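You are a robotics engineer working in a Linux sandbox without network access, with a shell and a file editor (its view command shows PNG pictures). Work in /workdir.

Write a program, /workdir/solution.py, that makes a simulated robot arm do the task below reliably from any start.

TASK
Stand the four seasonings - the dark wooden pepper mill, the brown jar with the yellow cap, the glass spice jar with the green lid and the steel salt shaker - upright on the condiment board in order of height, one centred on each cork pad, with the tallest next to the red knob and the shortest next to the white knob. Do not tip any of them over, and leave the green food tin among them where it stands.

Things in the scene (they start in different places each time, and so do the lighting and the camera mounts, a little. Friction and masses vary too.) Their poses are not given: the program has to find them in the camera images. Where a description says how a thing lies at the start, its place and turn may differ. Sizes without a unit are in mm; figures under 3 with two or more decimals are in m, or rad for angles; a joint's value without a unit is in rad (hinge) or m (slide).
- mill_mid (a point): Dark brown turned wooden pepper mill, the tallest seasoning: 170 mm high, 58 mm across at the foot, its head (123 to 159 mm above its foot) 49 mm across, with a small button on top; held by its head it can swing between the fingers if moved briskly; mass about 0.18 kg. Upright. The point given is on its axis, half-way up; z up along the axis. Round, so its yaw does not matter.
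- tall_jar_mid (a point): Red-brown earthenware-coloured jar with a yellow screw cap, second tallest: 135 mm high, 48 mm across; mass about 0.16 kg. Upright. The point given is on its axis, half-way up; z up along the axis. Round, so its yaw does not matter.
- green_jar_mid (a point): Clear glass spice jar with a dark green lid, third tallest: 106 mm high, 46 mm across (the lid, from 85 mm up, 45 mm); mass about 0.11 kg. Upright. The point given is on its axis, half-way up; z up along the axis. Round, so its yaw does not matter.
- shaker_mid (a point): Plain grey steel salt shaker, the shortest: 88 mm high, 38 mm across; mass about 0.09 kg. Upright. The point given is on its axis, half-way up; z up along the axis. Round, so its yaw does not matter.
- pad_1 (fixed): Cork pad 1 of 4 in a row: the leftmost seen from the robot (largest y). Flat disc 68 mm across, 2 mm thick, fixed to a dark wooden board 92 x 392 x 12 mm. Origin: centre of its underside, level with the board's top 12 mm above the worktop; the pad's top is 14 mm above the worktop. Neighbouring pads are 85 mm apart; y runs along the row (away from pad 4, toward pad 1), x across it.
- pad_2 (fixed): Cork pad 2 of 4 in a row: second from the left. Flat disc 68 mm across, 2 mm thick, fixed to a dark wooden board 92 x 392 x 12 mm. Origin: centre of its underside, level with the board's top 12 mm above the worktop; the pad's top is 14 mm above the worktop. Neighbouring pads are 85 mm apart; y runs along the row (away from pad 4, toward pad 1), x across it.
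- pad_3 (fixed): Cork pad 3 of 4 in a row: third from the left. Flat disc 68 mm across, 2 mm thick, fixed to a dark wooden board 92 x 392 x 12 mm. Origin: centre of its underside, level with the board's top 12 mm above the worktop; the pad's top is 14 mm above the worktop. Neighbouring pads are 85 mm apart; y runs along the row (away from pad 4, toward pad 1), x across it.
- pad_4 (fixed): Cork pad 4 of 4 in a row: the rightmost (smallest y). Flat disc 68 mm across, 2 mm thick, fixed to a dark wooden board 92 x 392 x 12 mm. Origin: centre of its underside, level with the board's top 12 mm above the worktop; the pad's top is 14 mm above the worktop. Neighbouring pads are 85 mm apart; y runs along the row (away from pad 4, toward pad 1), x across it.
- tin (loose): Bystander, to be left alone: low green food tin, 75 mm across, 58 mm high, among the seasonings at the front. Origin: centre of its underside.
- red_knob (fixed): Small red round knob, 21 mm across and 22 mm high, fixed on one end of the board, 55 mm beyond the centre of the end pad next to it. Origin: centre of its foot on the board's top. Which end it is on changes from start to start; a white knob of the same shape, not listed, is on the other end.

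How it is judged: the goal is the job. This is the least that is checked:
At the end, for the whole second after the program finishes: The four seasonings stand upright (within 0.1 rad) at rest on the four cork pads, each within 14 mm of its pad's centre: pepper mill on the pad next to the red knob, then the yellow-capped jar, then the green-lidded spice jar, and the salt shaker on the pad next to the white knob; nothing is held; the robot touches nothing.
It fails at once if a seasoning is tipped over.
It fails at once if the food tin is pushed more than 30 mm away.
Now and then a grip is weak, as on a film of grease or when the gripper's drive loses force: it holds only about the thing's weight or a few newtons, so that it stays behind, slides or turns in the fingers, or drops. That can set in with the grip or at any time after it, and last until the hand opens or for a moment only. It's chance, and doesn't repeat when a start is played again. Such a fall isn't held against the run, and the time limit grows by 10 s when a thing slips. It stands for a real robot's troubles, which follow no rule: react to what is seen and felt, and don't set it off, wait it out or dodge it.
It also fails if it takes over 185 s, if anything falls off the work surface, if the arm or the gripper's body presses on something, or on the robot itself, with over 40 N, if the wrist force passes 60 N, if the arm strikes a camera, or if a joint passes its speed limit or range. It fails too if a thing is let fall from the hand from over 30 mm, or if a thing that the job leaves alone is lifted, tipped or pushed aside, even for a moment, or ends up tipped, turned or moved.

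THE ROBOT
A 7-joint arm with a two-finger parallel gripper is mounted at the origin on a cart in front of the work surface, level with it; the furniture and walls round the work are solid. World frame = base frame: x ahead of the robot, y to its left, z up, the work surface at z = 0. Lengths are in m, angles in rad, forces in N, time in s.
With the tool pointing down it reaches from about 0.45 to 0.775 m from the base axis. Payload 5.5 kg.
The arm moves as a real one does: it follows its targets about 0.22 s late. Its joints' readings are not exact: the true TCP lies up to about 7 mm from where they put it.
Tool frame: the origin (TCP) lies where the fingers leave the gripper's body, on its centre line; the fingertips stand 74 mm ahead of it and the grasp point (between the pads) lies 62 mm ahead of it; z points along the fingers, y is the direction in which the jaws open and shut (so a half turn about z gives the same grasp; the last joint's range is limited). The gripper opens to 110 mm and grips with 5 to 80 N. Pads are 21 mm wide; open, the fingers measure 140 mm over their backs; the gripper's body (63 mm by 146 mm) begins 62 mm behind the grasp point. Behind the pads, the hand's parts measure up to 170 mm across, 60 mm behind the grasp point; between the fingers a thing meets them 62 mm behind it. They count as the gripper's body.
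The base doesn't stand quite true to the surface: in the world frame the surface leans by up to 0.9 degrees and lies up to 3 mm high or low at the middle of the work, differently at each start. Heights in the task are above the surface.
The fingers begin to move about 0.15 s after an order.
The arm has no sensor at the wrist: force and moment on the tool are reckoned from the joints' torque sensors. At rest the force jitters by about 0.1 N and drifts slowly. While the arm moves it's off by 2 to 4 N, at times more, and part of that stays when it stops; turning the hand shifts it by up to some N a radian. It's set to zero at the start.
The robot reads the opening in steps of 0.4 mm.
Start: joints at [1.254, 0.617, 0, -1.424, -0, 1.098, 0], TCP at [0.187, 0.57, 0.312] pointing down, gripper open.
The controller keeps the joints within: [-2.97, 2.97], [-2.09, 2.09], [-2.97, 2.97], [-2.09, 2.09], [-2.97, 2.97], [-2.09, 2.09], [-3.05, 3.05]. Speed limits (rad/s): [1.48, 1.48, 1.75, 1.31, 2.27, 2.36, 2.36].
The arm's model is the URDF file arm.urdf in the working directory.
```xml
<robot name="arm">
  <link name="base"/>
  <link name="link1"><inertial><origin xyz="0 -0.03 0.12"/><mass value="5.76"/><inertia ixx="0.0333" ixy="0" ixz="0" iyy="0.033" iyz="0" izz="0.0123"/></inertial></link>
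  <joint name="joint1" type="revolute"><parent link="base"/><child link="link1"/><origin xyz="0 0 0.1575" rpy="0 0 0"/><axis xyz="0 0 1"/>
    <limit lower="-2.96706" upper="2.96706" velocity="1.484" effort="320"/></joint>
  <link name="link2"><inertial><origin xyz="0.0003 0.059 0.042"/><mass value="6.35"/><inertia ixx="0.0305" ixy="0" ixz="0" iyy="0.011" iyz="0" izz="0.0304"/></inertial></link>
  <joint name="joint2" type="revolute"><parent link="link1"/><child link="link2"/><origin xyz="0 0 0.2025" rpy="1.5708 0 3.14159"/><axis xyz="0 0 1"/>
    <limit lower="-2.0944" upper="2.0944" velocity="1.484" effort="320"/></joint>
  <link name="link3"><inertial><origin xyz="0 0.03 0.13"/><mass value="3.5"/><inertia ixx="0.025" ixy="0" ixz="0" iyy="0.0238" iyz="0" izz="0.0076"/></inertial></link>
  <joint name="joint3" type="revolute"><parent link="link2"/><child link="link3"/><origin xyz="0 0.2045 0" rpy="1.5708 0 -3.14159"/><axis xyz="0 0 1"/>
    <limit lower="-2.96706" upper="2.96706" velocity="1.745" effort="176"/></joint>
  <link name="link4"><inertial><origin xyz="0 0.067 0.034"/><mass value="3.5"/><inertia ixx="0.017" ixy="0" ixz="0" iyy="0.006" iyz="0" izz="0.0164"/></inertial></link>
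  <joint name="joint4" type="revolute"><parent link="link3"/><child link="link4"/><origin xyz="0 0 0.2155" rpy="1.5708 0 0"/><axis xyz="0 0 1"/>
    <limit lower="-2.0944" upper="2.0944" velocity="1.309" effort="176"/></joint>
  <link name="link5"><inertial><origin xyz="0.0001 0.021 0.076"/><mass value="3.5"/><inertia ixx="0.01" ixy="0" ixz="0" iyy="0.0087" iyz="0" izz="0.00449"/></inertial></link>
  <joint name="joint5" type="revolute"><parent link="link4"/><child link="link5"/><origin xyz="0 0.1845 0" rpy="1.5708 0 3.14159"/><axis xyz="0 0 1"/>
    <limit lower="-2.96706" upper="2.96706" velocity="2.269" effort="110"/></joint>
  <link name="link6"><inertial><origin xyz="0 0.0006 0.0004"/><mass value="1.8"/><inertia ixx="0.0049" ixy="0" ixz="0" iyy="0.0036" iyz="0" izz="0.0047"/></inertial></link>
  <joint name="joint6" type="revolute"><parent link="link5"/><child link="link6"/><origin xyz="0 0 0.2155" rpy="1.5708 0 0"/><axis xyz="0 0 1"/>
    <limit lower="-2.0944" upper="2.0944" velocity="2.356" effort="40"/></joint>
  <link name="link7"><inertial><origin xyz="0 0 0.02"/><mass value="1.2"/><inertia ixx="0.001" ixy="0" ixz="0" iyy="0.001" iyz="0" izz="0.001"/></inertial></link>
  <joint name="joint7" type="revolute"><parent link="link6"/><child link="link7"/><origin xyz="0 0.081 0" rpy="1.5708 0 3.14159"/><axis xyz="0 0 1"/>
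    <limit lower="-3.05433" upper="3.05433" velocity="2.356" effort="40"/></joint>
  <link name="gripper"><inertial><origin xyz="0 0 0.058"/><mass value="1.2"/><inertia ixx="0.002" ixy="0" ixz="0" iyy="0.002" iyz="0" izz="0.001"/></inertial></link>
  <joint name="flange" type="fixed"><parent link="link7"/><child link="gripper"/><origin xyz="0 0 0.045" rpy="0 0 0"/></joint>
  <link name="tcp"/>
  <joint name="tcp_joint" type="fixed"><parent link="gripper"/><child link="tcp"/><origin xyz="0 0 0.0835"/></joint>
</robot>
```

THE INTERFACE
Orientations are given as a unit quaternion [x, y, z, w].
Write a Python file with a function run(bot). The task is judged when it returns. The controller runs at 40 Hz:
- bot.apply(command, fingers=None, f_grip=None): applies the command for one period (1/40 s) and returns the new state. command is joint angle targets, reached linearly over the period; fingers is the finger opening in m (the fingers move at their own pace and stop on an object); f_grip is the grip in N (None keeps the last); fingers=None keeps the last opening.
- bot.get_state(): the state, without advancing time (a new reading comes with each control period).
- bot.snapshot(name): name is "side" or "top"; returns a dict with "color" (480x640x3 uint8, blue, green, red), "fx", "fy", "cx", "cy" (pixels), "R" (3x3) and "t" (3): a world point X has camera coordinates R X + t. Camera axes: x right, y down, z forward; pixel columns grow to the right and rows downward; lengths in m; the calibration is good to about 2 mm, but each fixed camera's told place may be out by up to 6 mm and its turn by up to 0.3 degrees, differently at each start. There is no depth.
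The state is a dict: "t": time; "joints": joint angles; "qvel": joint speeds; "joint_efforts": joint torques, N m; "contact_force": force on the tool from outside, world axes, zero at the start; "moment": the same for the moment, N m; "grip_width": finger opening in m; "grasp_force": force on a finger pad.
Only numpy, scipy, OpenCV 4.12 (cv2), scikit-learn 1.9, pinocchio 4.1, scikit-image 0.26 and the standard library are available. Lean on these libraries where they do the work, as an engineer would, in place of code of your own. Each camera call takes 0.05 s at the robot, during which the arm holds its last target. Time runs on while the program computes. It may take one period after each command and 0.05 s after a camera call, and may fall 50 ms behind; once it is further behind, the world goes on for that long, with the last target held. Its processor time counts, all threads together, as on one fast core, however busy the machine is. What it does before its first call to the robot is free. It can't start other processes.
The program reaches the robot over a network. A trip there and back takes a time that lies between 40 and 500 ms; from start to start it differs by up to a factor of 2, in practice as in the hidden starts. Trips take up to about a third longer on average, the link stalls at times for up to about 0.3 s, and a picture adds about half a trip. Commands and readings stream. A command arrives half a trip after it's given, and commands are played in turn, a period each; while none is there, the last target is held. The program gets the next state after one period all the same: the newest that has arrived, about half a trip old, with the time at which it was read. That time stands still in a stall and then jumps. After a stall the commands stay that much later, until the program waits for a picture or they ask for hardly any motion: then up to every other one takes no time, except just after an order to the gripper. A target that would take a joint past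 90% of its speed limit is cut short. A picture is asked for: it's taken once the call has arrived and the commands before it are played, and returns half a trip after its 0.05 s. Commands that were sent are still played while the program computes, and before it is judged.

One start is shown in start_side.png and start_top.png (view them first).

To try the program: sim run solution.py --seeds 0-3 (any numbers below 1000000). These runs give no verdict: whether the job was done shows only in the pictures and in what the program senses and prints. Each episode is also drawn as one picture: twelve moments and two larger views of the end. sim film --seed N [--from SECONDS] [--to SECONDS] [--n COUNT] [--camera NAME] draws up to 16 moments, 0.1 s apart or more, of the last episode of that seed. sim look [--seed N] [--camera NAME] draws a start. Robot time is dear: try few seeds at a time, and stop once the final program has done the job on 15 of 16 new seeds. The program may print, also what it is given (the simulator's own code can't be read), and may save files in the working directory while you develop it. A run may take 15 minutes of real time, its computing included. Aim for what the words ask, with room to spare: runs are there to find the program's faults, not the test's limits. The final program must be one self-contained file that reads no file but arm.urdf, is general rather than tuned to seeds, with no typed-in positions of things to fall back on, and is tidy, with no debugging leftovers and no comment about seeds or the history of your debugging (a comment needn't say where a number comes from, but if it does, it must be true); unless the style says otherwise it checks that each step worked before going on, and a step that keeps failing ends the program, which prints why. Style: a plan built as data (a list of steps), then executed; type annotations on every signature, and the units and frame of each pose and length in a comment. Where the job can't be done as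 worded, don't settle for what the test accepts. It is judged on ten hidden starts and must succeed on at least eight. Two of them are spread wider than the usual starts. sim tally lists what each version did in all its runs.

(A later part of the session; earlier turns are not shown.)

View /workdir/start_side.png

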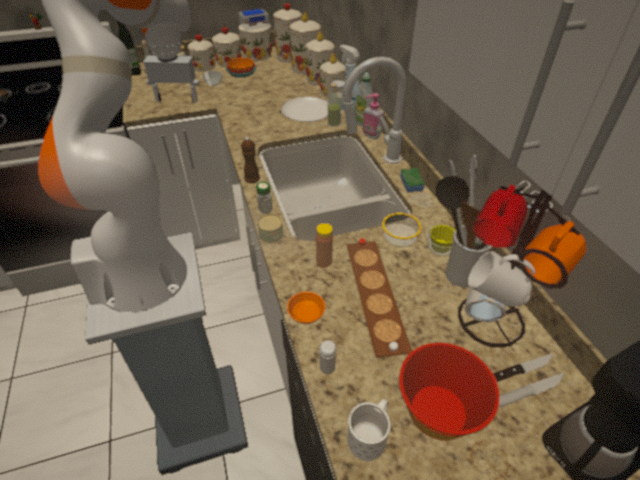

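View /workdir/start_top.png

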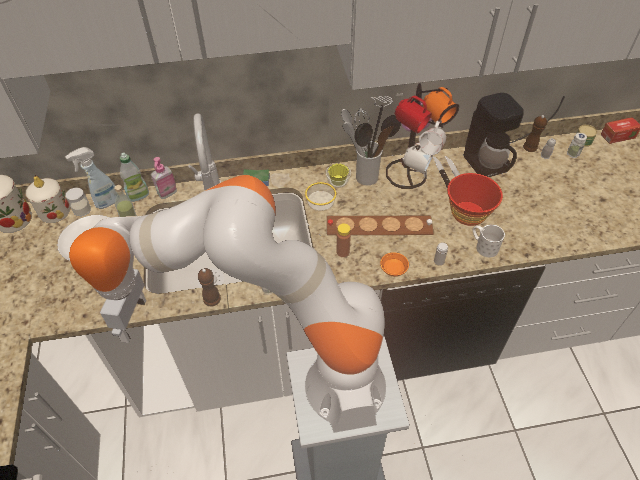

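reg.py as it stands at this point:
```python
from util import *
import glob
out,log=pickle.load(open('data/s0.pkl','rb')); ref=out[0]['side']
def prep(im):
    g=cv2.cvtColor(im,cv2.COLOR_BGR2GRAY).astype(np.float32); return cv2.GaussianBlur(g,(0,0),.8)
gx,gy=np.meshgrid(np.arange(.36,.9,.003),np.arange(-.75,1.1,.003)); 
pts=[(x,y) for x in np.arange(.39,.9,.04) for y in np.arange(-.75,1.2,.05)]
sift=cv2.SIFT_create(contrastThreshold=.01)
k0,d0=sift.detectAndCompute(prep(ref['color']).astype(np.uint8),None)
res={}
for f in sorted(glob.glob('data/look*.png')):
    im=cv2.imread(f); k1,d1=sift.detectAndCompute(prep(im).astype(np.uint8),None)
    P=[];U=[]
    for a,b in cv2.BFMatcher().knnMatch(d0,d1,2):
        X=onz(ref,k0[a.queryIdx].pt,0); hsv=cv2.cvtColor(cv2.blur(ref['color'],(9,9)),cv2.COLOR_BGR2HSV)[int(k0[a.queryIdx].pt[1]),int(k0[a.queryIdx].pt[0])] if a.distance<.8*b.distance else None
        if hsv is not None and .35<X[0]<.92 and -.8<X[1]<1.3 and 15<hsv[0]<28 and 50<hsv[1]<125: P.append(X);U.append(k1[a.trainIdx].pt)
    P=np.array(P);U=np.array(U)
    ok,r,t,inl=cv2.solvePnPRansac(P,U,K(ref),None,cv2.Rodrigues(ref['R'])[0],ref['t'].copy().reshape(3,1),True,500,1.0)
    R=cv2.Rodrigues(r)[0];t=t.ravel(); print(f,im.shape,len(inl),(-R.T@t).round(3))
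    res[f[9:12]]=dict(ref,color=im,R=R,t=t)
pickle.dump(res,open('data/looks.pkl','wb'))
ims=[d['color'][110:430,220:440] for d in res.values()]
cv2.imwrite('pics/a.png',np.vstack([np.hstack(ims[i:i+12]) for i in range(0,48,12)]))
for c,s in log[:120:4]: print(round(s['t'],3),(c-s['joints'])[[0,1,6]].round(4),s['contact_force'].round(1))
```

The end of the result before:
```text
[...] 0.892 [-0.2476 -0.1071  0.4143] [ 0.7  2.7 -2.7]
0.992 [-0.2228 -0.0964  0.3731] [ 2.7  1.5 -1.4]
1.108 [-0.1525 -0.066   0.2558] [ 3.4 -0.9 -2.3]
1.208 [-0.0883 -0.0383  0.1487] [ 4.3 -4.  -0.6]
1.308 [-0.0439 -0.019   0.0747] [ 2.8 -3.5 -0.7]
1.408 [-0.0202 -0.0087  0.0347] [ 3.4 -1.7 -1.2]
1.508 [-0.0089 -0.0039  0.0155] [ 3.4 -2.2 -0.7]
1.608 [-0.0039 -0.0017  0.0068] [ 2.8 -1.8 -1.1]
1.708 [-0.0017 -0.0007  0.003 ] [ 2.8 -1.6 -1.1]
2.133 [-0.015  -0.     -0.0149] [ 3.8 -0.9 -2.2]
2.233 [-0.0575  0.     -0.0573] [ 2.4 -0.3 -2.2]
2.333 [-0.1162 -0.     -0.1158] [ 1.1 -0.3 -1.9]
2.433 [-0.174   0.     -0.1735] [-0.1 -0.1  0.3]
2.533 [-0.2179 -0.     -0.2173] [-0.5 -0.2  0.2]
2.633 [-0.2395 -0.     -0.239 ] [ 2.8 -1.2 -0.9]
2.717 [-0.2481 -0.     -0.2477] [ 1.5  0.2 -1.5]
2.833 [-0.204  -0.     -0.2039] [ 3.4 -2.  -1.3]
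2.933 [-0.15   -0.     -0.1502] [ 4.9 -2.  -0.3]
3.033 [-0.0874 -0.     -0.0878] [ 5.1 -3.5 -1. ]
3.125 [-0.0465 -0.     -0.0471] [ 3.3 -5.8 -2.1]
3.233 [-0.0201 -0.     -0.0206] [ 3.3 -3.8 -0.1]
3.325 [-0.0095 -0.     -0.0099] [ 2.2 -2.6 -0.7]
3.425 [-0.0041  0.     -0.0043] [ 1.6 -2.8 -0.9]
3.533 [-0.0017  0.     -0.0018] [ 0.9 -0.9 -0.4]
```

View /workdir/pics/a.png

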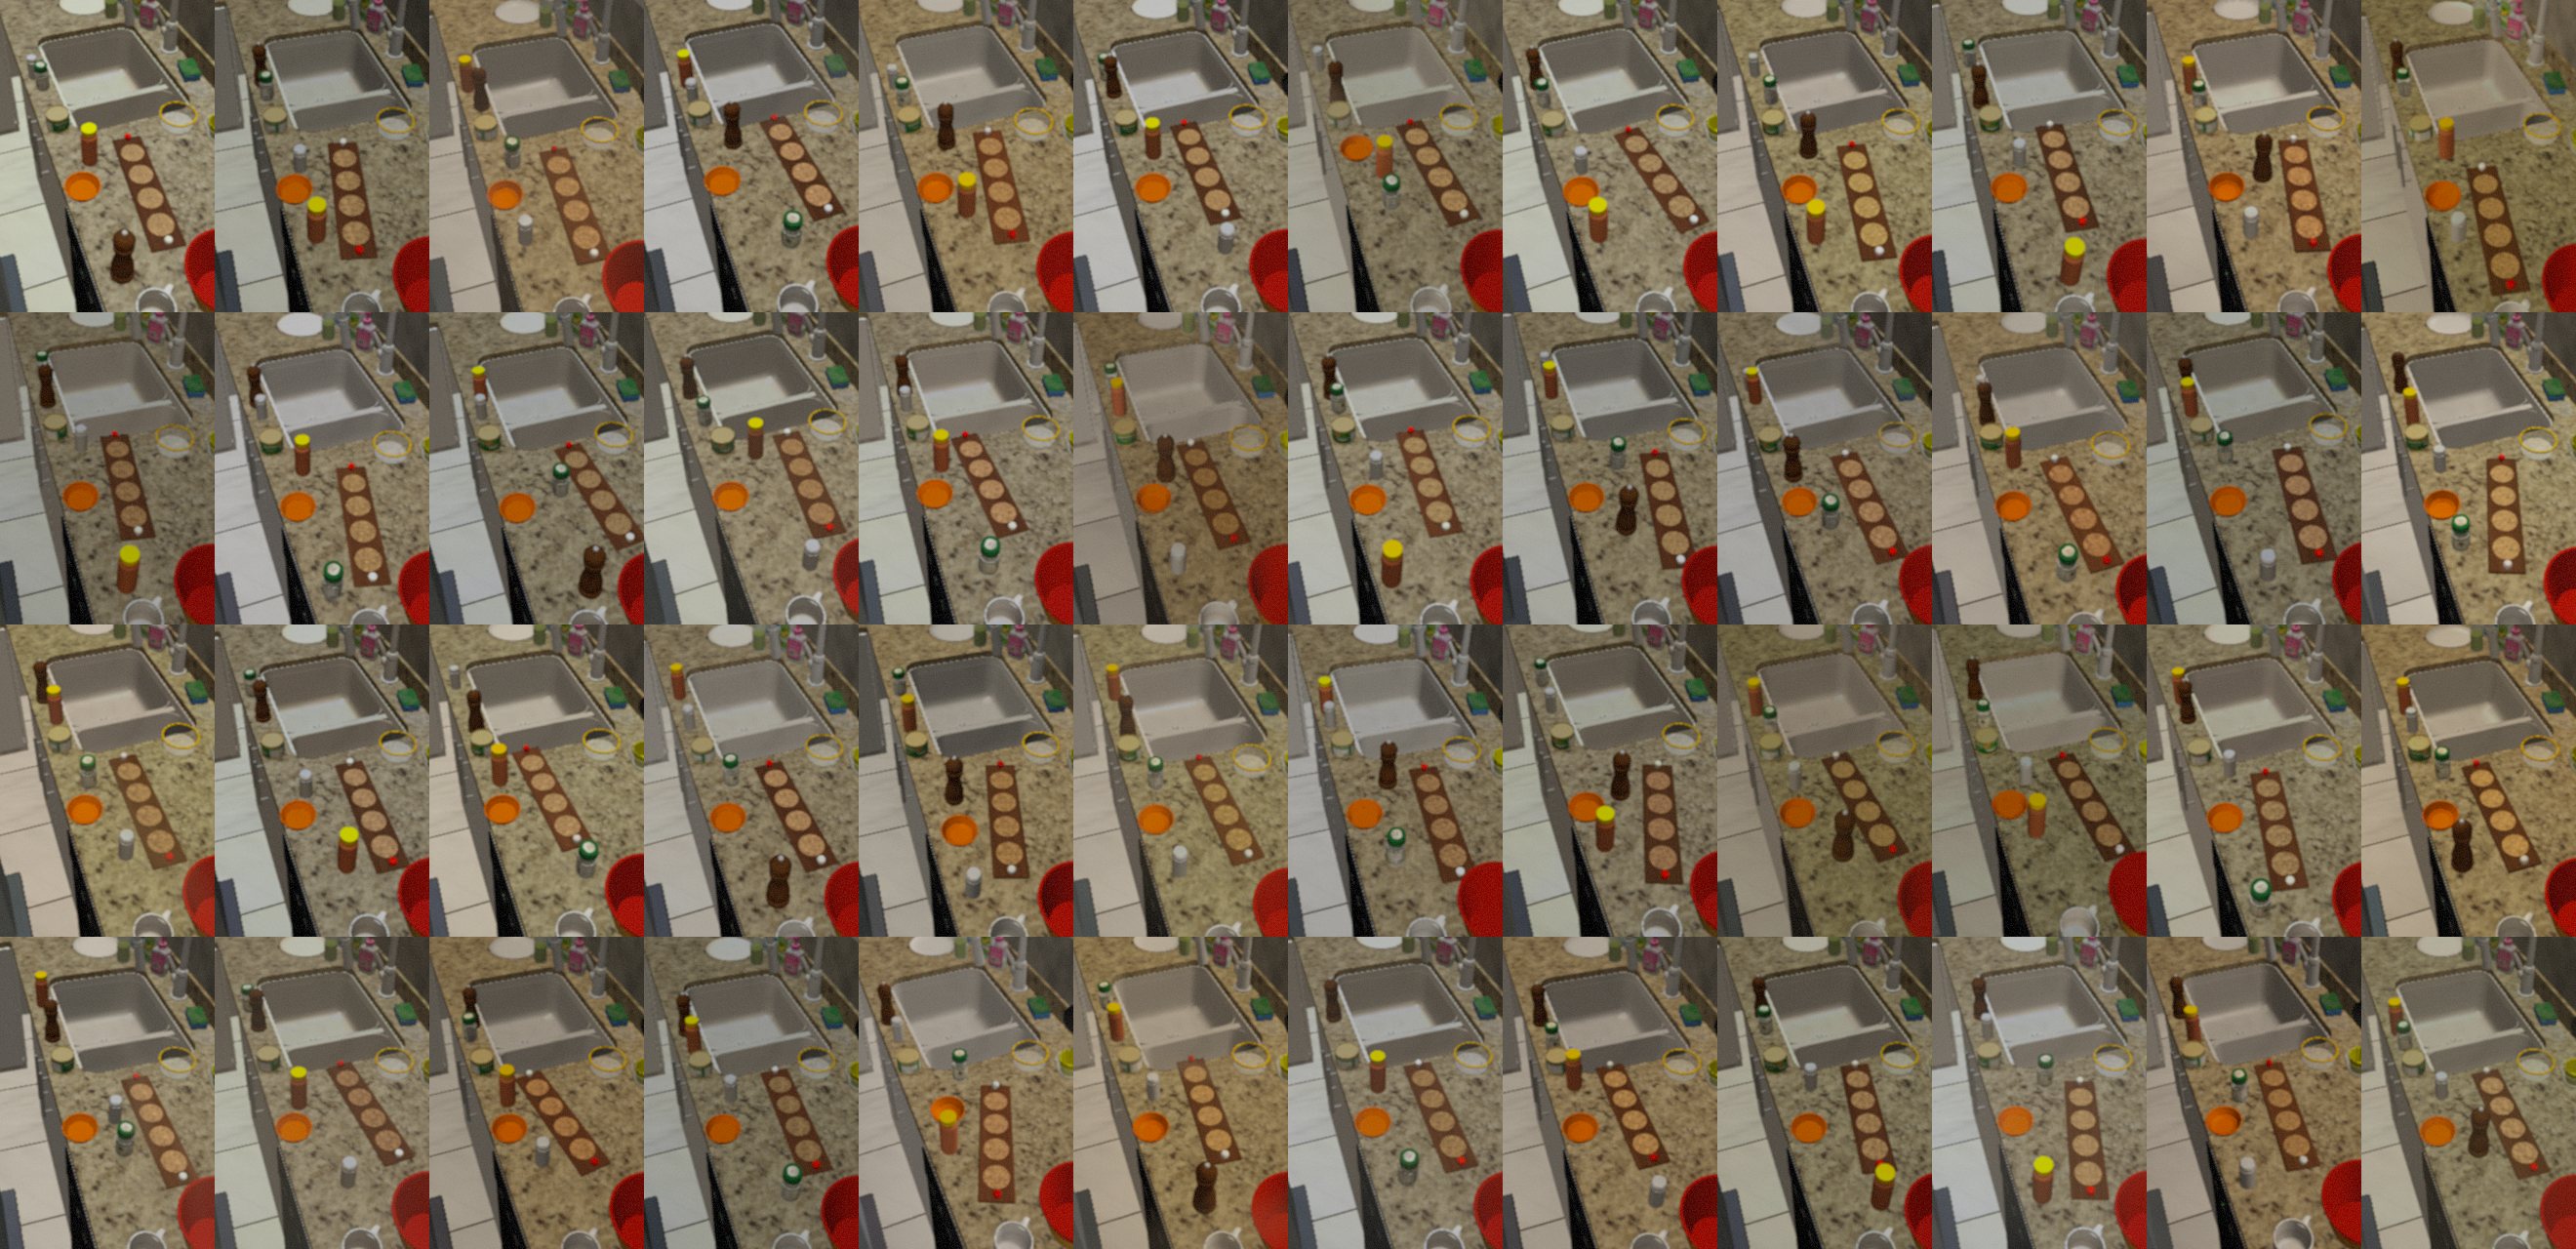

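```bash
cd /workdir; cat > solution.py <<'E'
"""Stand four seasonings on the condiment board, the tallest next to the red knob.

Only the side camera is used, as the top camera's view can be blocked. Things are found by
drawing models of them and fitting the drawing to the picture. The hand is fitted the same way,
which ties the camera to the arm, and the depth that one camera lacks is found by touch.

Units: m, rad, N, s, and px in pictures. Positions are in the world (base) frame unless said
otherwise. A "height" is measured from the worktop. A "yaw" is the direction in which the jaws
open, counted from world x towards world y; the tool always points down.
"""
from __future__ import annotations

from dataclasses import dataclass, field
from typing import Any, Callable, Iterable

import cv2
import numpy as np
import pinocchio as pin
from scipy.optimize import least_squares
from scipy.spatial.transform import Rotation

Array = np.ndarray
Patch = tuple[Array, str]  # points (m, world) whose convex hull is drawn, and its colour's name
Part = tuple[float, float, float]  # half length along the jaws, radius, lowest z from the TCP (m)


class Failure(Exception):
    """A step did not have the effect it should have had."""


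# ------------------------------------------------------------------------------------ the scene

@dataclass(frozen=True)
class Shape:
    """A round, upright thing. Lengths are in m; z is counted from its foot."""
    name: str
    bands: tuple[tuple[float, float, str], ...]  # foot to top: z, radius, colour up to there
    grip_z: float = 0.0      # where the grasp point goes
    grip_width: float = 0.0  # the diameter there
    flat_top: bool = True

    @property
    def height(self) -> float:
        """m"""
        return self.bands[-1][0]

    @property
    def radius(self) -> float:
        """m, at the widest."""
        return max(band[1] for band in self.bands)


MILL = Shape("pepper mill", (
    (0.0, 0.029, "walnut"), (0.010, 0.029, "walnut"), (0.045, 0.0265, "walnut"),
    (0.095, 0.017, "walnut"), (0.110, 0.017, "walnut"), (0.118, 0.022, "walnut"),
    (0.141, 0.0245, "walnut"), (0.152, 0.019, "walnut lit"), (0.159, 0.009, "walnut lit"),
    (0.159, 0.005, "walnut lit"), (0.170, 0.005, "button")), 0.141, 0.049, flat_top=False)
TALL_JAR = Shape("yellow-capped jar", (
    (0.0, 0.024, "clay"), (0.105, 0.024, "clay"), (0.116, 0.020, "clay lit"),
    (0.116, 0.022, "yellow"), (0.135, 0.022, "yellow"), (0.135, 0.022, "yellow lit")),
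    0.092, 0.048)
GREEN_JAR = Shape("green-lidded jar", (
    (0.0, 0.023, "glass"), (0.072, 0.023, "glass"), (0.085, 0.020, "glass"),
    (0.085, 0.0225, "green"), (0.106, 0.0225, "green"), (0.106, 0.0225, "green lit"),
    (0.106, 0.014, "label")), 0.066, 0.046)
SHAKER = Shape("salt shaker", (
    (0.0, 0.019, "steel"), (0.066, 0.019, "steel"), (0.083, 0.018, "steel rim"),
    (0.083, 0.018, "steel lit"), (0.088, 0.014, "steel lit")), 0.062, 0.038)
TIN = Shape("food tin", (
    (0.0, 0.0375, "tin"), (0.058, 0.0375, "tin"), (0.058, 0.0375, "brass")))
KNOB = Shape("knob", ((0.0, 0.006, "knob"), (0.012, 0.0105, "knob"), (0.022, 0.006, "knob")))
SEASONINGS = (MILL, TALL_JAR, GREEN_JAR, SHAKER)  # tallest first

# Board frame (m): origin on the worktop under the board's middle, y along the row towards pad 1.
BOARD_HALF_SIZE = (0.046, 0.196)
BOARD_TOP, PAD_TOP, PAD_RADIUS = 0.012, 0.014, 0.034
PAD_Y = (0.1275, 0.0425, -0.0425, -0.1275)
KNOB_Y = 0.1825

# Colours as log(blue/green), log(red/green) and log(green) in a balanced picture: mean, spread.
COLOURS = {
    "walnut": ((-0.30, 0.50, -1.10), (0.22, 0.22, 0.50)),
    "clay": ((-0.30, 0.60, -0.60), (0.20, 0.18, 0.45)),
    "yellow lit": ((-2.30, 0.10, 0.50), (0.80, 0.15, 0.40)),
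    "glass": ((-0.08, 0.00, -0.10), (0.10, 0.08, 0.35)),
    "green": ((-0.50, -0.70, -0.60), (0.30, 0.35, 0.50)),
    "label": ((-0.12, -0.05, 0.45), (0.12, 0.15, 0.35)),
    "steel": ((0.00, 0.00, -0.05), (0.08, 0.06, 0.30)),
    "steel lit": ((0.02, 0.00, 0.45), (0.08, 0.06, 0.30)),
    "tin": ((-0.25, -0.25, -0.50), (0.20, 0.25, 0.40)),
    "brass": ((-0.45, 0.10, 0.30), (0.10, 0.06, 0.25)),
    "board": ((-0.30, 0.45, -0.65), (0.18, 0.15, 0.35)),
    "cork": ((-0.42, 0.28, 0.10), (0.15, 0.10, 0.30)),
    "red": ((0.00, 1.80, -1.50), (0.60, 0.70, 1.00)),
    "white": ((0.00, 0.00, 0.45), (0.12, 0.12, 0.35)),
    "worktop": ((-0.32, 0.10, 0.10), (0.14, 0.08, 0.45)),
}

# The hand, in the tool frame (m). The fingers' y is counted from the face of their pad.
FINGERTIP, GRASP_POINT = 0.074, 0.062
HAND_BODY = ((-0.0235, -0.0711, -0.0673), (0.0235, 0.0711, 0.0))
FINGER = ((-0.0104, 0.0026, 0.014), (0.0104, 0.0133, FINGERTIP))
FINGER_PAD = ((-0.0104, 0.0, 0.050), (0.0104, 0.0026, FINGERTIP))
FINGER_SLIDE = ((-0.0107, 0.0, 0.004), (0.0107, 0.0282, 0.014))

SEARCH_X, SEARCH_Y = (0.33, 0.69), (-0.60, 0.60)  # m: the worktop within the arm's reach
SEEN_SCORE = 0.30       # least match at which a thing counts as seen
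TRAVEL_HEIGHT = 0.274   # m, of the TCP: the fingertips clear the mill standing on the board
CARRY_HEIGHT = 0.075    # m, of a carried thing's foot: clears the tin and low crockery
MARGIN = 0.018          # m kept between the hand or its load and other things
INNER_REACH = 0.43      # m from the base axis
TRAVEL_SPEED, CARRY_SPEED, LIFT_SPEED, FEEL_SPEED = 0.40, 0.20, 0.10, 0.006  # m/s, at most
GRIP_FORCE = 40.0       # N
TOUCH_FORCE = 3.0       # N
PLACE_TOLERANCE = 0.007  # m from a pad's centre
PERIOD = 1 / 40         # s
MAX_TRIES = 4


def circle(centre: Array, radius: float) -> Array:
    """Points of a level circle (m, world)."""
    angle = np.linspace(0, 2 * np.pi, 24, endpoint=False)
    return centre + radius * np.c_[np.cos(angle), np.sin(angle), np.zeros_like(angle)]


def round_patches(shape: Shape, foot: Array) -> list[Patch]:
    """A thing standing with the middle of its underside at foot (m, world), seen from above."""
    rings = [circle(foot + [0, 0, z], radius) for z, radius, _ in shape.bands]
    patches = []
    for i in range(1, len(rings)):
        level = shape.bands[i][0] == shape.bands[i - 1][0]
        patches.append((rings[i] if level else np.vstack(rings[i - 1:i + 1]), shape.bands[i][2]))
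    return patches


def box_patches(box: tuple, pose: pin.SE3, eye: Array, colour: str) -> list[Patch]:
    """The faces of a box (two corners, m, in the frame pose) that look towards eye (m, world)."""
    corners = np.array([[box[i][0], box[j][1], box[k][2]] for i, j, k in np.ndindex(2, 2, 2)])
    local_eye, patches = pose.actInv(eye), []
    for axis, side in np.ndindex(3, 2):
        if (local_eye[axis] - box[side][axis]) * (2 * side - 1) > 0:
            face = corners[corners[:, axis] == box[side][axis]]
            patches.append((face @ pose.rotation.T + pose.translation, f"{colour} {axis}"))
    return patches


def scene_patches(eye: Array, feet: dict[Shape, Array], tcp: pin.SE3, width: float) -> list[Patch]:
    """The things at feet and the hand at tcp (m, world), open by width (m), from far to near."""
    def distance(point: Array) -> float:
        return float(np.linalg.norm((point - eye)[:2]))

    layers = [(distance(foot), round_patches(shape, foot)) for shape, foot in feet.items()]
    for sign in (1.0, -1.0):
        jaw = tcp * pin.SE3(np.diag([sign, sign, 1.0]), np.array([0, sign * width / 2, 0]))
        boxes = [(FINGER, "finger"), (FINGER_PAD, "rubber")]
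        if jaw.actInv(eye)[1] > 0:
            boxes.reverse()
        boxes.append((FINGER_SLIDE, "hand"))
        layers.append((distance(jaw.translation),
                       [p for box, colour in boxes for p in box_patches(box, jaw, eye, colour)]))
    nearer_finger = min(layers[-1][0], layers[-2][0])
    layers.append((nearer_finger - 0.005, box_patches(HAND_BODY, tcp, eye, "hand")))
    return [p for _, patches in sorted(layers, key=lambda layer: -layer[0]) for p in patches]


def board_point(pose: Array, x: float, y: float, z: float) -> Array:
    """Board frame to world (m); pose is the board's x, y, z (m, world) and turn about z (rad)."""
    return pose[:3] + Rotation.from_euler("z", pose[3]).apply([x, y, z])


def board_patches(pose: Array) -> list[Patch]:
    """The board with its pads and knobs; pose as for board_point."""
    half_x, half_y = BOARD_HALF_SIZE
    slab = [board_point(pose, x, y, z) for x in (-half_x, half_x) for y in (-half_y, half_y)
            for z in (0, BOARD_TOP)]
    patches = [(np.array(slab), "board")]
    patches += [(circle(board_point(pose, 0, y, PAD_TOP), PAD_RADIUS), "cork") for y in PAD_Y]
    for y in (KNOB_Y, -KNOB_Y):
        knob = round_patches(KNOB, board_point(pose, 0, y, BOARD_TOP))
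        patches += [(points, f"knob {y}") for points, _ in knob]
    return patches


# --------------------------------------------------------------------- kinematics and calibration

class Kinematics:
    """The arm's model. Joint 3 is left where it is, which keeps the elbow up."""
    MOVING = [0, 1, 3, 4, 5, 6]

    def __init__(self) -> None:
        self.model = pin.buildModelFromUrdf("arm.urdf")
        self.data = self.model.createData()
        self.frame = self.model.getFrameId("tcp")

    def tcp(self, joints: Array) -> pin.SE3:
        """The TCP's pose (m, world) at the joint angles (rad)."""
        pin.framesForwardKinematics(self.model, self.data, joints)
        return self.data.oMf[self.frame].copy()

    def skeleton(self, joints: Array) -> list[Array]:
        """Shoulder, elbow and wrist (m, world) at the joint angles (rad)."""
        pin.forwardKinematics(self.model, self.data, joints)
        return [self.data.oMi[i].translation.copy() for i in (2, 4, 6)]

    def solve(self, pose: Array, near: Array) -> Array:
        """Joint angles close to near (rad) for the TCP's x, y, z (m, world) and yaw (rad)."""
        cos, sin = np.cos(pose[3]), np.sin(pose[3])
        turn = np.array([[-sin, cos, 0], [cos, sin, 0], [0, 0, -1]])
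        joints = near.copy()
        for _ in range(20):
            tcp = self.tcp(joints)
            error = np.r_[pose[:3] - tcp.translation, pin.log3(turn @ tcp.rotation.T)]
            if np.abs(error).max() < 1e-5:
                if np.all(np.abs(joints) < self.model.upperPositionLimit - 0.015):
                    return joints
                break
            jacobian = pin.computeFrameJacobian(
                self.model, self.data, joints, self.frame, pin.LOCAL_WORLD_ALIGNED)
            joints[self.MOVING] += np.linalg.solve(jacobian[:, self.MOVING], error)
        raise Failure(f"the pose {pose.round(3)} is out of reach")


@dataclass(frozen=True)
class Camera:
    """A pinhole camera: a world point X (m) has the camera coordinates turn X + shift."""
    focal: Array   # px
    centre: Array  # px
    turn: Array
    shift: Array   # m

    @property
    def eye(self) -> Array:
        """m, world"""
        return -self.turn.T @ self.shift

    def project(self, points: Array) -> Array:
        """World points (m) to column and row (px)."""
        local = points @ self.turn.T + self.shift
        return local[..., :2] / local[..., 2:] * self.focal + self.centre

    def ray(self, pixel: Array) -> Array:
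        """The world direction in which column and row (px) look."""
        return self.turn.T @ np.r_[(pixel - self.centre) / self.focal, 1]


class Calibration:
    """The errors of the camera's pose, the joint readings and the worktop, estimated together."""
    # Expected size of: camera turn (rad), camera place (m), joint offsets (rad), the worktop's
    # z at the middle of the work (m) and its slopes along x and y (rad).
    SPREAD = np.r_[[0.003] * 3, [0.004] * 3, [0.003] * 7, 0.003, 0.008, 0.008]
    MIDDLE = np.array([np.mean(SEARCH_X), np.mean(SEARCH_Y)])  # m, world

    def __init__(self, kinematics: Kinematics, told: Camera) -> None:
        self.kinematics, self.told = kinematics, told
        self.sightings: list[tuple[Array, Array]] = []  # joint readings (rad), TCP's pixel (px)
        self.touches: list[tuple[Array, float]] = []    # joint readings (rad), TCP's height (m)
        self._adopt(np.zeros_like(self.SPREAD))

    def _adopt(self, errors: Array) -> None:
        self.errors, self.joint_offsets, self.plane = errors, errors[6:13], errors[13:]
        turn = Rotation.from_rotvec(errors[:3]).as_matrix() @ self.told.turn
        self.camera = Camera(self.told.focal, self.told.centre, turn,
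                             -turn @ (self.told.eye + errors[3:6]))

    def _misfit(self, scaled: Array) -> Array:
        self._adopt(scaled * self.SPREAD)
        misfit = [scaled]
        for readings, pixel in self.sightings:
            misfit.append((self.camera.project(self.tcp(readings).translation) - pixel) / 0.2)
        for readings, height in self.touches:
            misfit.append([(self.height(self.tcp(readings).translation) - height) / 0.0006])
        return np.concatenate(misfit)

    def update(self) -> None:
        best = least_squares(self._misfit, self.errors / self.SPREAD, loss="huber", f_scale=2.0,
                             ftol=1e-4)
        self._adopt(best.x * self.SPREAD)

    def tcp(self, readings: Array) -> pin.SE3:
        """The TCP's pose (m, world) for joint readings (rad)."""
        return self.kinematics.tcp(readings + self.joint_offsets)

    def above(self, xy: Array, height: float) -> Array:
        """The point (m, world) at a height (m) above the worktop at xy (m, world)."""
        return np.r_[xy[:2], self.plane[0] + self.plane[1:] @ (xy[:2] - self.MIDDLE) + height]

    def height(self, point: Array) -> float:
        """How far (m) a point (m, world) lies above the worktop."""
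        return float(point[2] - self.above(point, 0.0)[2])

    def back_project(self, pixel: Array, height: float) -> Array:
        """The point (m, world) seen at pixel (px) that lies at the height (m)."""
        eye, ray = self.camera.eye, self.camera.ray(pixel)
        eye_height = self.height(eye)
        return eye + ray * (height - eye_height) / (self.height(eye + ray) - eye_height)


# ------------------------------------------------------------------------------ drawing and fitting

@dataclass(frozen=True)
class Window:
    """A rectangle of the picture (px)."""
    corner: Array  # column, row
    size: Array    # width, height

    @staticmethod
    def around(camera: Camera, patches: list[Patch], border: int) -> Window:
        pixels = camera.project(np.vstack([points for points, _ in patches]))
        low, high = pixels.min(0).astype(int) - border, pixels.max(0).astype(int) + border + 1
        return Window(low, high - low)

    def cut(self, image: Array) -> Array:
        """The window's part of an image, zero where it lies outside."""
        shift = np.c_[np.eye(2), -self.corner]
        return cv2.warpAffine(image.astype(np.float32), shift, tuple(self.size),
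                              flags=cv2.INTER_NEAREST)


def grow(mask: Array, pixels: int) -> Array:
    kernel = cv2.getStructuringElement(cv2.MORPH_ELLIPSE, (2 * pixels + 1,) * 2)
    return cv2.dilate(mask.astype(np.uint8), kernel) > 0


def silhouette(camera: Camera, patches: Iterable[Patch], border: int = 0) -> Array:
    """The picture's pixels that the patches cover, grown by border (px)."""
    mask = np.zeros((480, 640), np.uint8)
    for points, _ in patches:
        hull = cv2.convexHull(np.round(camera.project(points) * 16).astype(np.int32))
        cv2.fillConvexPoly(mask, hull, 1, shift=4)
    return grow(mask, border)


def draw(camera: Camera, patches: list[Patch], colours: list[str], window: Window) -> Array:
    """Each colour's share of each pixel of the window, blurred as by the camera."""
    fine = 4  # samples to a pixel's side
    labels = np.zeros(window.size[::-1] * fine, np.uint8)
    for points, colour in patches:
        pixels = (camera.project(points) - window.corner + 0.5) * fine - 0.5
        hull = cv2.convexHull(np.round(pixels * 16).astype(np.int32))
        cv2.fillConvexPoly(labels, hull, colours.index(colour) + 1 if colour in colours else 0,
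                           shift=4)
    shares = [cv2.resize((labels == i + 1).astype(np.float32), tuple(window.size),
                         interpolation=cv2.INTER_AREA) for i in range(len(colours))]
    return np.stack([cv2.GaussianBlur(share, (0, 0), 0.95) for share in shares], axis=-1)


def colours_of(patches: list[Patch]) -> list[str]:
    return sorted({colour for _, colour in patches})


def fit(camera: Camera, image: Array, backdrop: Array, usable: Array,
        model: Callable[[Array], list[Patch]], start: Array, steps: Array) -> Array:
    """The parameters with which the model, drawn over the backdrop, looks most like the image.

    Only usable pixels count, and the model's colours are fitted too. steps holds the change of
    each parameter that moves the drawing by about half a pixel.
    """
    rows, columns = np.nonzero(usable)
    corner = np.array([columns.min(), rows.min()]) - 3
    window = Window(corner, np.array([columns.max(), rows.max()]) + 4 - corner)
    inside = window.cut(usable) > 0
    seen, behind = window.cut(image)[inside], window.cut(backdrop)[inside]
    colours = colours_of(model(start))

    def misfit(parameters: Array) -> Array:
        shares = draw(camera, model(parameters), colours, window)[inside]
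        rest = seen - (1 - shares.sum(1, keepdims=True)) * behind
        paint = np.linalg.solve(shares.T @ shares + 0.2 * np.eye(len(colours)),
                                shares.T @ rest + 0.2 * seen.mean(0))
        error = (rest - shares @ paint).ravel()
        return error / (1 + (error / 20) ** 2) ** 0.25

    # Gauss-Newton with wide central differences, as the drawing changes in small jumps.
    parameters = start.astype(float)
    for _ in range(15):
        slopes = np.stack([misfit(parameters + step) - misfit(parameters - step)
                           for step in np.diag(steps)], axis=1) / 2
        change = np.clip(np.linalg.lstsq(slopes, -misfit(parameters), rcond=None)[0], -3, 3)
        parameters += change * steps
        if np.abs(change).max() < 0.08:
            break
    return parameters


@dataclass
class Picture:
    """A colour-balanced picture, with the state of the arm in it."""
    image: Array     # blue, green, red; the picture's median is 100
    readings: Array  # rad
    width: float     # m, between the fingers
    arm: Array       # pixels that the arm, from its flange back, may cover
    _likeness: dict[str, Array] = field(default_factory=dict)

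    def likeness(self, colour: str) -> Array:
        """How like the named colour each pixel is, from 0 to 1."""
        if colour not in self._likeness:
            blue, green, red = cv2.split(np.log(cv2.GaussianBlur(self.image, (0, 0), 0.6) + 8))
            mean, spread = np.float32(COLOURS[colour])
            error = (np.dstack([blue - green, red - green, green - np.float32(np.log(108))])
                     - mean) / spread
            self._likeness[colour] = np.exp(-0.25 * np.einsum("ijk,ijk->ij", error, error))
        return self._likeness[colour]


def match(camera: Camera, picture: Picture, usable: Array, patches: list[Patch],
          reach: int) -> tuple[float, Array]:
    """How well the patches match the picture (0 to 1) at the best shift (px) up to reach (px).

    Each colour is to be found where the patches have it, and not just outside them.
    """
    colours = colours_of(patches)
    window = Window.around(camera, patches, 5)
    area = Window(window.corner - reach, window.size + 2 * reach)
    shares = draw(camera, patches, colours, window)
    outside = shares.sum(-1) < 0.05
    weight = area.cut(usable)

    def mean(values: Array, region: Array) -> Array:
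        region = region.astype(np.float32)
        total = cv2.matchTemplate(values * weight, region, cv2.TM_CCORR)
        count = cv2.matchTemplate(weight, region, cv2.TM_CCORR)
        return total / np.maximum(count, 0.5 * region.sum() + 1e-3)

    contrasts = []
    for i, colour in enumerate(colours):
        if colour in COLOURS:
            likeness, share = area.cut(picture.likeness(colour)), shares[..., i]
            contrast = mean(likeness, share ** 3) - mean(likeness, grow(share > 0.3, 4) & outside)
            contrasts.append(np.clip(contrast, 0.02, 1))
    _, score, _, where = cv2.minMaxLoc(np.exp(np.mean(np.log(contrasts), axis=0)))
    return score, np.array(where) - reach


# ------------------------------------------------------------------------------------------ vision

class Vision:
    """What the side camera has shown: where the things and the board are, and what lies behind."""

    def __init__(self, kinematics: Kinematics, shot: dict, state: dict) -> None:
        self.kinematics = kinematics
        self.calibration = Calibration(kinematics, Camera(
            np.array([shot["fx"], shot["fy"]]), np.array([shot["cx"], shot["cy"]]),
            np.array(shot["R"]), np.array(shot["t"])))
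        self.gain = self._balance(shot["color"])
        # Sightings are kept as pixels, so that they gain from later calibration.
        self.things: dict[Shape, tuple[Array, float]] = {}  # its middle (px), foot's height (m)
        self.end_pads = np.zeros((2, 2))                    # centres of pads 1 and 4 (px)
        self.first = self.develop(shot, state)
        self.memory = self.first.image.copy()               # the scene without arm and things
        self.remembered = ~self.covered(self.first)

    @property
    def camera(self) -> Camera:
        return self.calibration.camera

    @staticmethod
    def _balance(color: Array) -> Array:
        """Gains that make the commonest hue (cupboards, floor, arm) grey and the median 100."""
        pixels = cv2.resize(color, None, fx=0.25, fy=0.25, interpolation=cv2.INTER_AREA)
        pixels = pixels.reshape(-1, 3).astype(float)
        brightness = np.median(pixels[:, 1])
        pixels = pixels[pixels.min(1) > 0.5 * brightness]
        hues = np.log(pixels / pixels[:, 1:2])
        grey = np.median(hues, axis=0)
        for _ in range(5):
            grey = np.median(hues[np.linalg.norm(hues - grey, axis=1) < 0.1], axis=0)
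        return np.float32(100 / brightness / np.exp(grey))

    def develop(self, shot: dict, state: dict) -> Picture:
        readings = np.array(state["joints"])
        shoulder, elbow, wrist = self.kinematics.skeleton(readings + self.calibration.joint_offsets)
        tcp = self.calibration.tcp(readings).translation

        def ball(centre: Array, radius: float) -> Array:
            return centre + circle(np.zeros(3), radius) @ self.camera.turn

        links = [(ball(np.zeros(3), 0.14), ball(shoulder, 0.13)),
                 (ball(shoulder, 0.13), ball(elbow, 0.12)),
                 (ball(elbow, 0.12), ball(wrist, 0.10)),
                 (ball(wrist, 0.10), circle(tcp + [0, 0, 0.10], 0.058)),
                 (circle(tcp + [0, 0, 0.10], 0.058), circle(tcp + [0, 0, 0.066], 0.042))]
        arm = silhouette(self.camera, [(np.vstack(link), "arm") for link in links], 2)
        return Picture(shot["color"] * self.gain, readings, state["grip_width"], arm)

    def foot(self, shape: Shape) -> Array:
        """The middle of a thing's underside (m, world)."""
        pixel, level = self.things[shape]
        half = shape.height / 2
        return self.calibration.back_project(pixel, level + half) - [0, 0, half]

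    def feet(self, but: Shape | None = None) -> dict[Shape, Array]:
        """The feet (m, world) of the things known, but for one."""
        return {shape: self.foot(shape) for shape in self.things if shape != but}

    def note(self, shape: Shape, foot: Array) -> None:
        """Record that a thing stands at foot (m, world)."""
        self.things[shape] = (self.camera.project(foot + [0, 0, shape.height / 2]),
                              self.calibration.height(foot))

    def board(self) -> Array:
        """The board's x, y, z (m, world) and turn about z (rad)."""
        first, last = (self.calibration.back_project(pixel, PAD_TOP) for pixel in self.end_pads)
        along = first - last
        return np.r_[(first + last) / 2 - [0, 0, PAD_TOP], np.arctan2(-along[0], along[1])]

    def pad(self, index: int) -> Array:
        """The centre of the top of a pad (m, world); index 0 is pad 1."""
        return self.calibration.above(board_point(self.board(), 0, PAD_Y[index], 0), PAD_TOP)

    def level(self, xy: Array) -> float:
        """The height (m) of what a thing at xy (m, world) stands on."""
        pose = self.board()
        local = Rotation.from_euler("z", -pose[3]).apply(np.r_[xy[:2] - pose[:2], 0])
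        return PAD_TOP if np.all(np.abs(local[:2]) < BOARD_HALF_SIZE) else 0.0

    def patches(self, picture: Picture, feet: dict[Shape, Array]) -> list[Patch]:
        tcp = self.calibration.tcp(picture.readings)
        return scene_patches(self.camera.eye, feet, tcp, picture.width)

    def covered(self, picture: Picture, but: Shape | None = None, border: int = 3) -> Array:
        """The pixels taken by the robot and the things known, but for one; border in px."""
        patches = self.patches(picture, self.feet(but))
        return picture.arm | silhouette(self.camera, patches, border)

    def remember(self, picture: Picture) -> None:
        free = ~self.covered(picture, border=5)
        self.memory[free] = picture.image[free]
        self.remembered |= free

    def backdrop(self, region: Array) -> Array:
        """The remembered scene, with the gaps in a region filled from their surroundings."""
        gaps = ~self.remembered & grow(region, 8)
        memory = np.clip(self.memory, 0, 255).astype(np.uint8)
        return cv2.inpaint(memory, gaps.astype(np.uint8), 3, cv2.INPAINT_TELEA)

    def sight_hand(self, picture: Picture) -> None:
        """Fit the hand in the picture and improve the calibration with it."""
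        tcp, feet = self.calibration.tcp(picture.readings), self.feet()

        def model(shift: Array) -> list[Patch]:
            moved = pin.SE3(tcp.rotation, tcp.translation + shift @ self.camera.turn[:2])
            return scene_patches(self.camera.eye, feet, moved, picture.width)

        region = silhouette(self.camera, self.patches(picture, {}), 7) & ~picture.arm
        shift = fit(self.camera, picture.image, self.backdrop(region), region, model,
                    np.zeros(2), np.full(2, 0.0015))
        if np.linalg.norm(shift) > 0.025:
            raise Failure("the hand is not seen where its joints put it")
        pixel = self.camera.project(tcp.translation + shift @ self.camera.turn[:2])
        self.calibration.sightings.append((picture.readings, pixel))
        self.calibration.update()

    def _fit_thing(self, picture: Picture, shape: Shape, foot: Array, axes: Array) -> Array:
        """The foot (m, world) that fits best, of those reached from foot along the two axes."""
        others = self.feet(but=shape)

        def model(shift: Array) -> list[Patch]:
            return self.patches(picture, {**others, shape: foot + shift @ axes})

        region = silhouette(self.camera, round_patches(shape, foot), 4) & ~picture.arm
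        if not region.any():
            raise Failure(f"the arm hides the {shape.name}")
        return foot + fit(self.camera, picture.image, self.backdrop(region), region, model,
                          np.zeros(2), np.full(2, 0.0015)) @ axes

    def _match_near(self, picture: Picture, shape: Shape, foot: Array, usable: Array,
                    reach: int) -> tuple[float, Array]:
        """The best match within reach (px) of foot (m, world), and its foot (m, world)."""
        score, shift = match(self.camera, picture, usable, round_patches(shape, foot), reach)
        middle = np.array([0, 0, shape.height / 2])
        pixel = self.camera.project(foot + middle) + shift
        return score, self.calibration.back_project(
            pixel, self.calibration.height(foot + middle)) - middle

    def _usable(self, picture: Picture, shape: Shape, foot: Array) -> Array:
        """The pixels at and round a thing at foot (m, world) that show nothing else known."""
        patches = self.patches(picture, {**self.feet(but=shape), shape: foot})
        window = Window(np.zeros(2, int), np.array([640, 480]))
        own = colours_of(round_patches(shape, foot))
        shown = draw(self.camera, [(p, "own" if c in own else "") for p, c in patches], ["own"],
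                     window)[..., 0] > 0.5
        return ~self.covered(picture, shape, 1) | (shown & ~picture.arm)

    def measure(self, picture: Picture, shape: Shape) -> bool:
        """Measure a thing anew close to where it is thought to stand; False if it is not there."""
        foot = self.foot(shape)
        score, foot = self._match_near(picture, shape, foot, self._usable(picture, shape, foot), 6)
        if score < SEEN_SCORE:
            return False
        self.note(shape, self._fit_thing(picture, shape, foot, np.eye(3)[:2]))
        return True

    def search(self, picture: Picture, shape: Shape) -> bool:
        """Look for an upright thing all over the worktop; False if it is not seen."""
        self.things.pop(shape, None)
        usable = ~self.covered(picture, border=1)
        rough = [self._match_near(picture, shape, self.calibration.above(np.array([x, y]), 0.0),
                                  usable, 26)
                 for x in np.arange(SEARCH_X[0] + 0.05, SEARCH_X[1], 0.09)
                 for y in np.arange(SEARCH_Y[0] + 0.05, SEARCH_Y[1], 0.10)]
        best_score, best_foot = 0.0, np.zeros(3)
        for _, foot in sorted(rough, key=lambda found: -found[0])[:12]:
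            foot = self.calibration.above(foot, self.level(foot))
            score, foot = self._match_near(picture, shape, foot, usable, 6)
            within = SEARCH_X[0] < foot[0] < SEARCH_X[1] and SEARCH_Y[0] < foot[1] < SEARCH_Y[1]
            if within and score > best_score:
                best_score, best_foot = score, foot
        self.last_score = best_score
        if best_score < SEEN_SCORE:
            return False
        self.note(shape, best_foot)
        self.remembered &= ~silhouette(self.camera, round_patches(shape, best_foot), 3)
        return True

    def slide(self, picture: Picture, shape: Shape, foot: Array) -> float:
        """How far (m) a held thing hangs below the foot (m, world) it should have."""
        score, near = self._match_near(picture, shape, foot, self._usable(picture, shape, foot), 10)
        if score < SEEN_SCORE / 2:
            raise Failure(f"the {shape.name} is not seen in the hand")
        across = np.cross(foot - self.camera.eye, [0, 0, 1])
        axes = np.array([across / np.linalg.norm(across), [0, 0, 1]])
        shift = np.linalg.solve(np.c_[axes.T, near - self.camera.eye], near - foot)[:2]
        return float(foot[2] - self._fit_thing(picture, shape, foot + shift @ axes, axes)[2])

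    def find_board(self) -> None:
        """Find the board in the first picture: its middle, then its turn, then a close fit."""
        def attempt(xy: Array, turn: float, reach: int) -> tuple[float, Array]:
            pose = np.r_[self.calibration.above(xy, 0.0), turn]
            score, shift = match(self.camera, self.first, usable, board_patches(pose), reach)
            pixel = self.camera.project(pose[:3]) + shift
            return score, np.r_[self.calibration.back_project(pixel, 0.0), turn]

        usable = ~self.covered(self.first, border=1)
        found = [attempt(np.array([np.mean(SEARCH_X), y]), turn, 60)
                 for y in np.arange(SEARCH_Y[0] + 0.2, SEARCH_Y[1] - 0.1, 0.15)
                 for turn in np.arange(-0.6, 0.61, 0.1)]
        _, pose = max(found, key=lambda candidate: candidate[0])
        found = [attempt(pose, pose[3] + turn, 30) for turn in np.arange(-0.2, 0.21, 0.04)]
        score, pose = max(found, key=lambda candidate: candidate[0])
        self.last_score = score
        if score < SEEN_SCORE:
            raise Failure("the board is not seen")
        self._note_board(pose)

    def fit_board(self) -> None:
        """Fit the board closely in the first picture, leaving out the things in front of it."""
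        pose = self.board()
        outline = silhouette(self.camera, board_patches(pose), 4)
        usable = outline & ~self.covered(self.first, border=2)
        surroundings = np.median(self.first.image[grow(outline, 4) & ~outline], axis=0)
        self._note_board(fit(self.camera, self.first.image,
                             np.broadcast_to(surroundings, self.first.image.shape), usable,
                             board_patches, pose, np.array([0.0015, 0.0015, 0.002, 0.01])))

    def _note_board(self, pose: Array) -> None:
        self.end_pads = self.camera.project(
            np.array([board_point(pose, 0, y, PAD_TOP) for y in (PAD_Y[0], PAD_Y[-1])]))

    def red_knob_at_pad_1(self) -> bool:
        free = ~self.covered(self.first, border=1)
        redness = []
        for y in (KNOB_Y, -KNOB_Y):
            foot = board_point(self.board(), 0, y, BOARD_TOP)
            knob = silhouette(self.camera, round_patches(KNOB, foot))
            evidence = (self.first.likeness("red") - self.first.likeness("white")) * free
            redness.append(evidence[knob].mean())
        self.last_score = redness
        if abs(redness[0] - redness[1]) < 0.1:
            raise Failure("the red knob cannot be told from the white one")
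        return bool(redness[0] > redness[1])

    def survey(self) -> None:
        """Find the board and every thing that shows in the first picture."""
        self.find_board()
        for shape in (TALL_JAR, MILL, GREEN_JAR, TIN, SHAKER):
            self.search(self.first, shape)
        for shape in (TALL_JAR, MILL, GREEN_JAR, TIN, SHAKER):
            if shape in self.things or self.search(self.first, shape):
                self.measure(self.first, shape)
        self.fit_board()
E
cat > vtest.py <<'E'
import os; os.environ['OPENBLAS_NUM_THREADS']='1'
import sys,time,pickle,numpy as np,cv2
import solution as S
from multiprocessing import Pool
cv2.setNumThreads(1)
q0=np.array([1.254,0.6173,0,-1.4244,0,1.0983,0])
def load():
    L=pickle.load(open('data/looks.pkl','rb'))
    for i in range(8): L[str(i)]=pickle.load(open(f'data/s{i}.pkl','rb'))[0][0]['side']
    return L
L=load()
def one(k):
    d=L[k];t=time.time();v=S.Vision(S.Kinematics(),d,dict(joints=q0,grip_width=.11));s=k
    try: v.survey()
    except S.Failure as e: return k+str(e),d['color'][110:430,220:440],{},None
    t=time.time()-t; th=dict(v.things);ep=v.end_pads.copy(); b=v.board(); im=d['color'].copy(); cols={}
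    r=v.red_knob_at_pad_1(); s+=' %.1fs knob %s B %s'%(t,np.round(v.last_score,2),b[[0,1,3]].round(2))
    f=np.log(v.first.image+8);F=np.dstack([f[...,0]-f[...,1],f[...,2]-f[...,1],f[...,1]-np.log(108)])
    pt=S.board_patches(b)+v.patches(v.first,v.feet());cn=S.colours_of(pt);A=S.draw(v.camera,pt,cn,S.Window(np.array([0,0]),np.array([640,480])))
    for i,c in enumerate(cn):
        m=A[...,i]>max(.5,.85*A[...,i].max())
        if m.any(): cols[c if 'knob' not in c else ('red' if ('-' in c)!=r else 'white')]=F[m]
    cols['worktop']=F[S.silhouette(v.camera,S.board_patches(b),14)&~S.silhouette(v.camera,pt,5)]
    im=cv2.resize(im,None,fx=2,fy=2)
    for j,sh in enumerate(S.SEASONINGS+(S.TIN,)):
        if sh in th:
            ft=v.foot(sh); 
            for z in (0,sh.height): cv2.circle(im,tuple(((v.camera.project(ft+[0,0,z])+.5)*2).astype(int)),3,[(255,0,0),(0,0,255),(0,255,0),(255,0,255),(255,255,0)][j],-1)
        v.search(v.first,sh); sc=v.last_score
        # runner-up: blank the thing out
        v.things=dict(th); al=0
        if sh in th:
            arm=v.first.arm; v.first.arm=arm|S.silhouette(v.camera,S.round_patches(sh,ft),2); v.search(v.first,sh); al=v.last_score; v.first.arm=arm; v.things=dict(th)
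        s+=' | %s %.2f/%.2f %s'%(sh.name[:3],sc,al,'(%.2f %.2f r%.3f)'%(*ft[:2],np.hypot(*ft[:2])) if sh in th else '-- UNSEEN --')
    for i in range(4): cv2.circle(im,tuple(((v.camera.project(v.pad(i))+.5)*2).astype(int)),3,(0,0,255) if i==(0 if r else 3) else (255,255,255),-1)
    im=cv2.resize(im[220:860,440:880],None,fx=.5,fy=.5,interpolation=cv2.INTER_AREA); cv2.putText(im,k,(170,20),0,.6,(0,255,255),2)
    return s,im,cols,({a.name:b for a,b in th.items()},ep)
if __name__=='__main__':
    R=Pool(4).map(one,list(L))
    for r in R: print(r[0])
    pickle.dump({k:r[3] for k,r in zip(L,R)},open('data/det.pkl','wb'))
    for c in sorted({c for r in R for c in r[2]}):
        X=np.vstack([r[2][c][np.random.randint(len(r[2][c]),size=100)] for r in R if c in r[2]]); lo,me,hi=np.percentile(X,[10,50,90],axis=0)
        print(c,((lo+hi)/2).round(2),((hi-lo)/2.56).round(2))
    ims=[r[1] for r in R]
    for n,o in (('a',0),('b',28)): cv2.imwrite(f'pics/{n}.png',np.vstack([np.hstack(ims[o+i:o+i+7]) for i in range(0,28,7)]))
E
time python vtest.py
```

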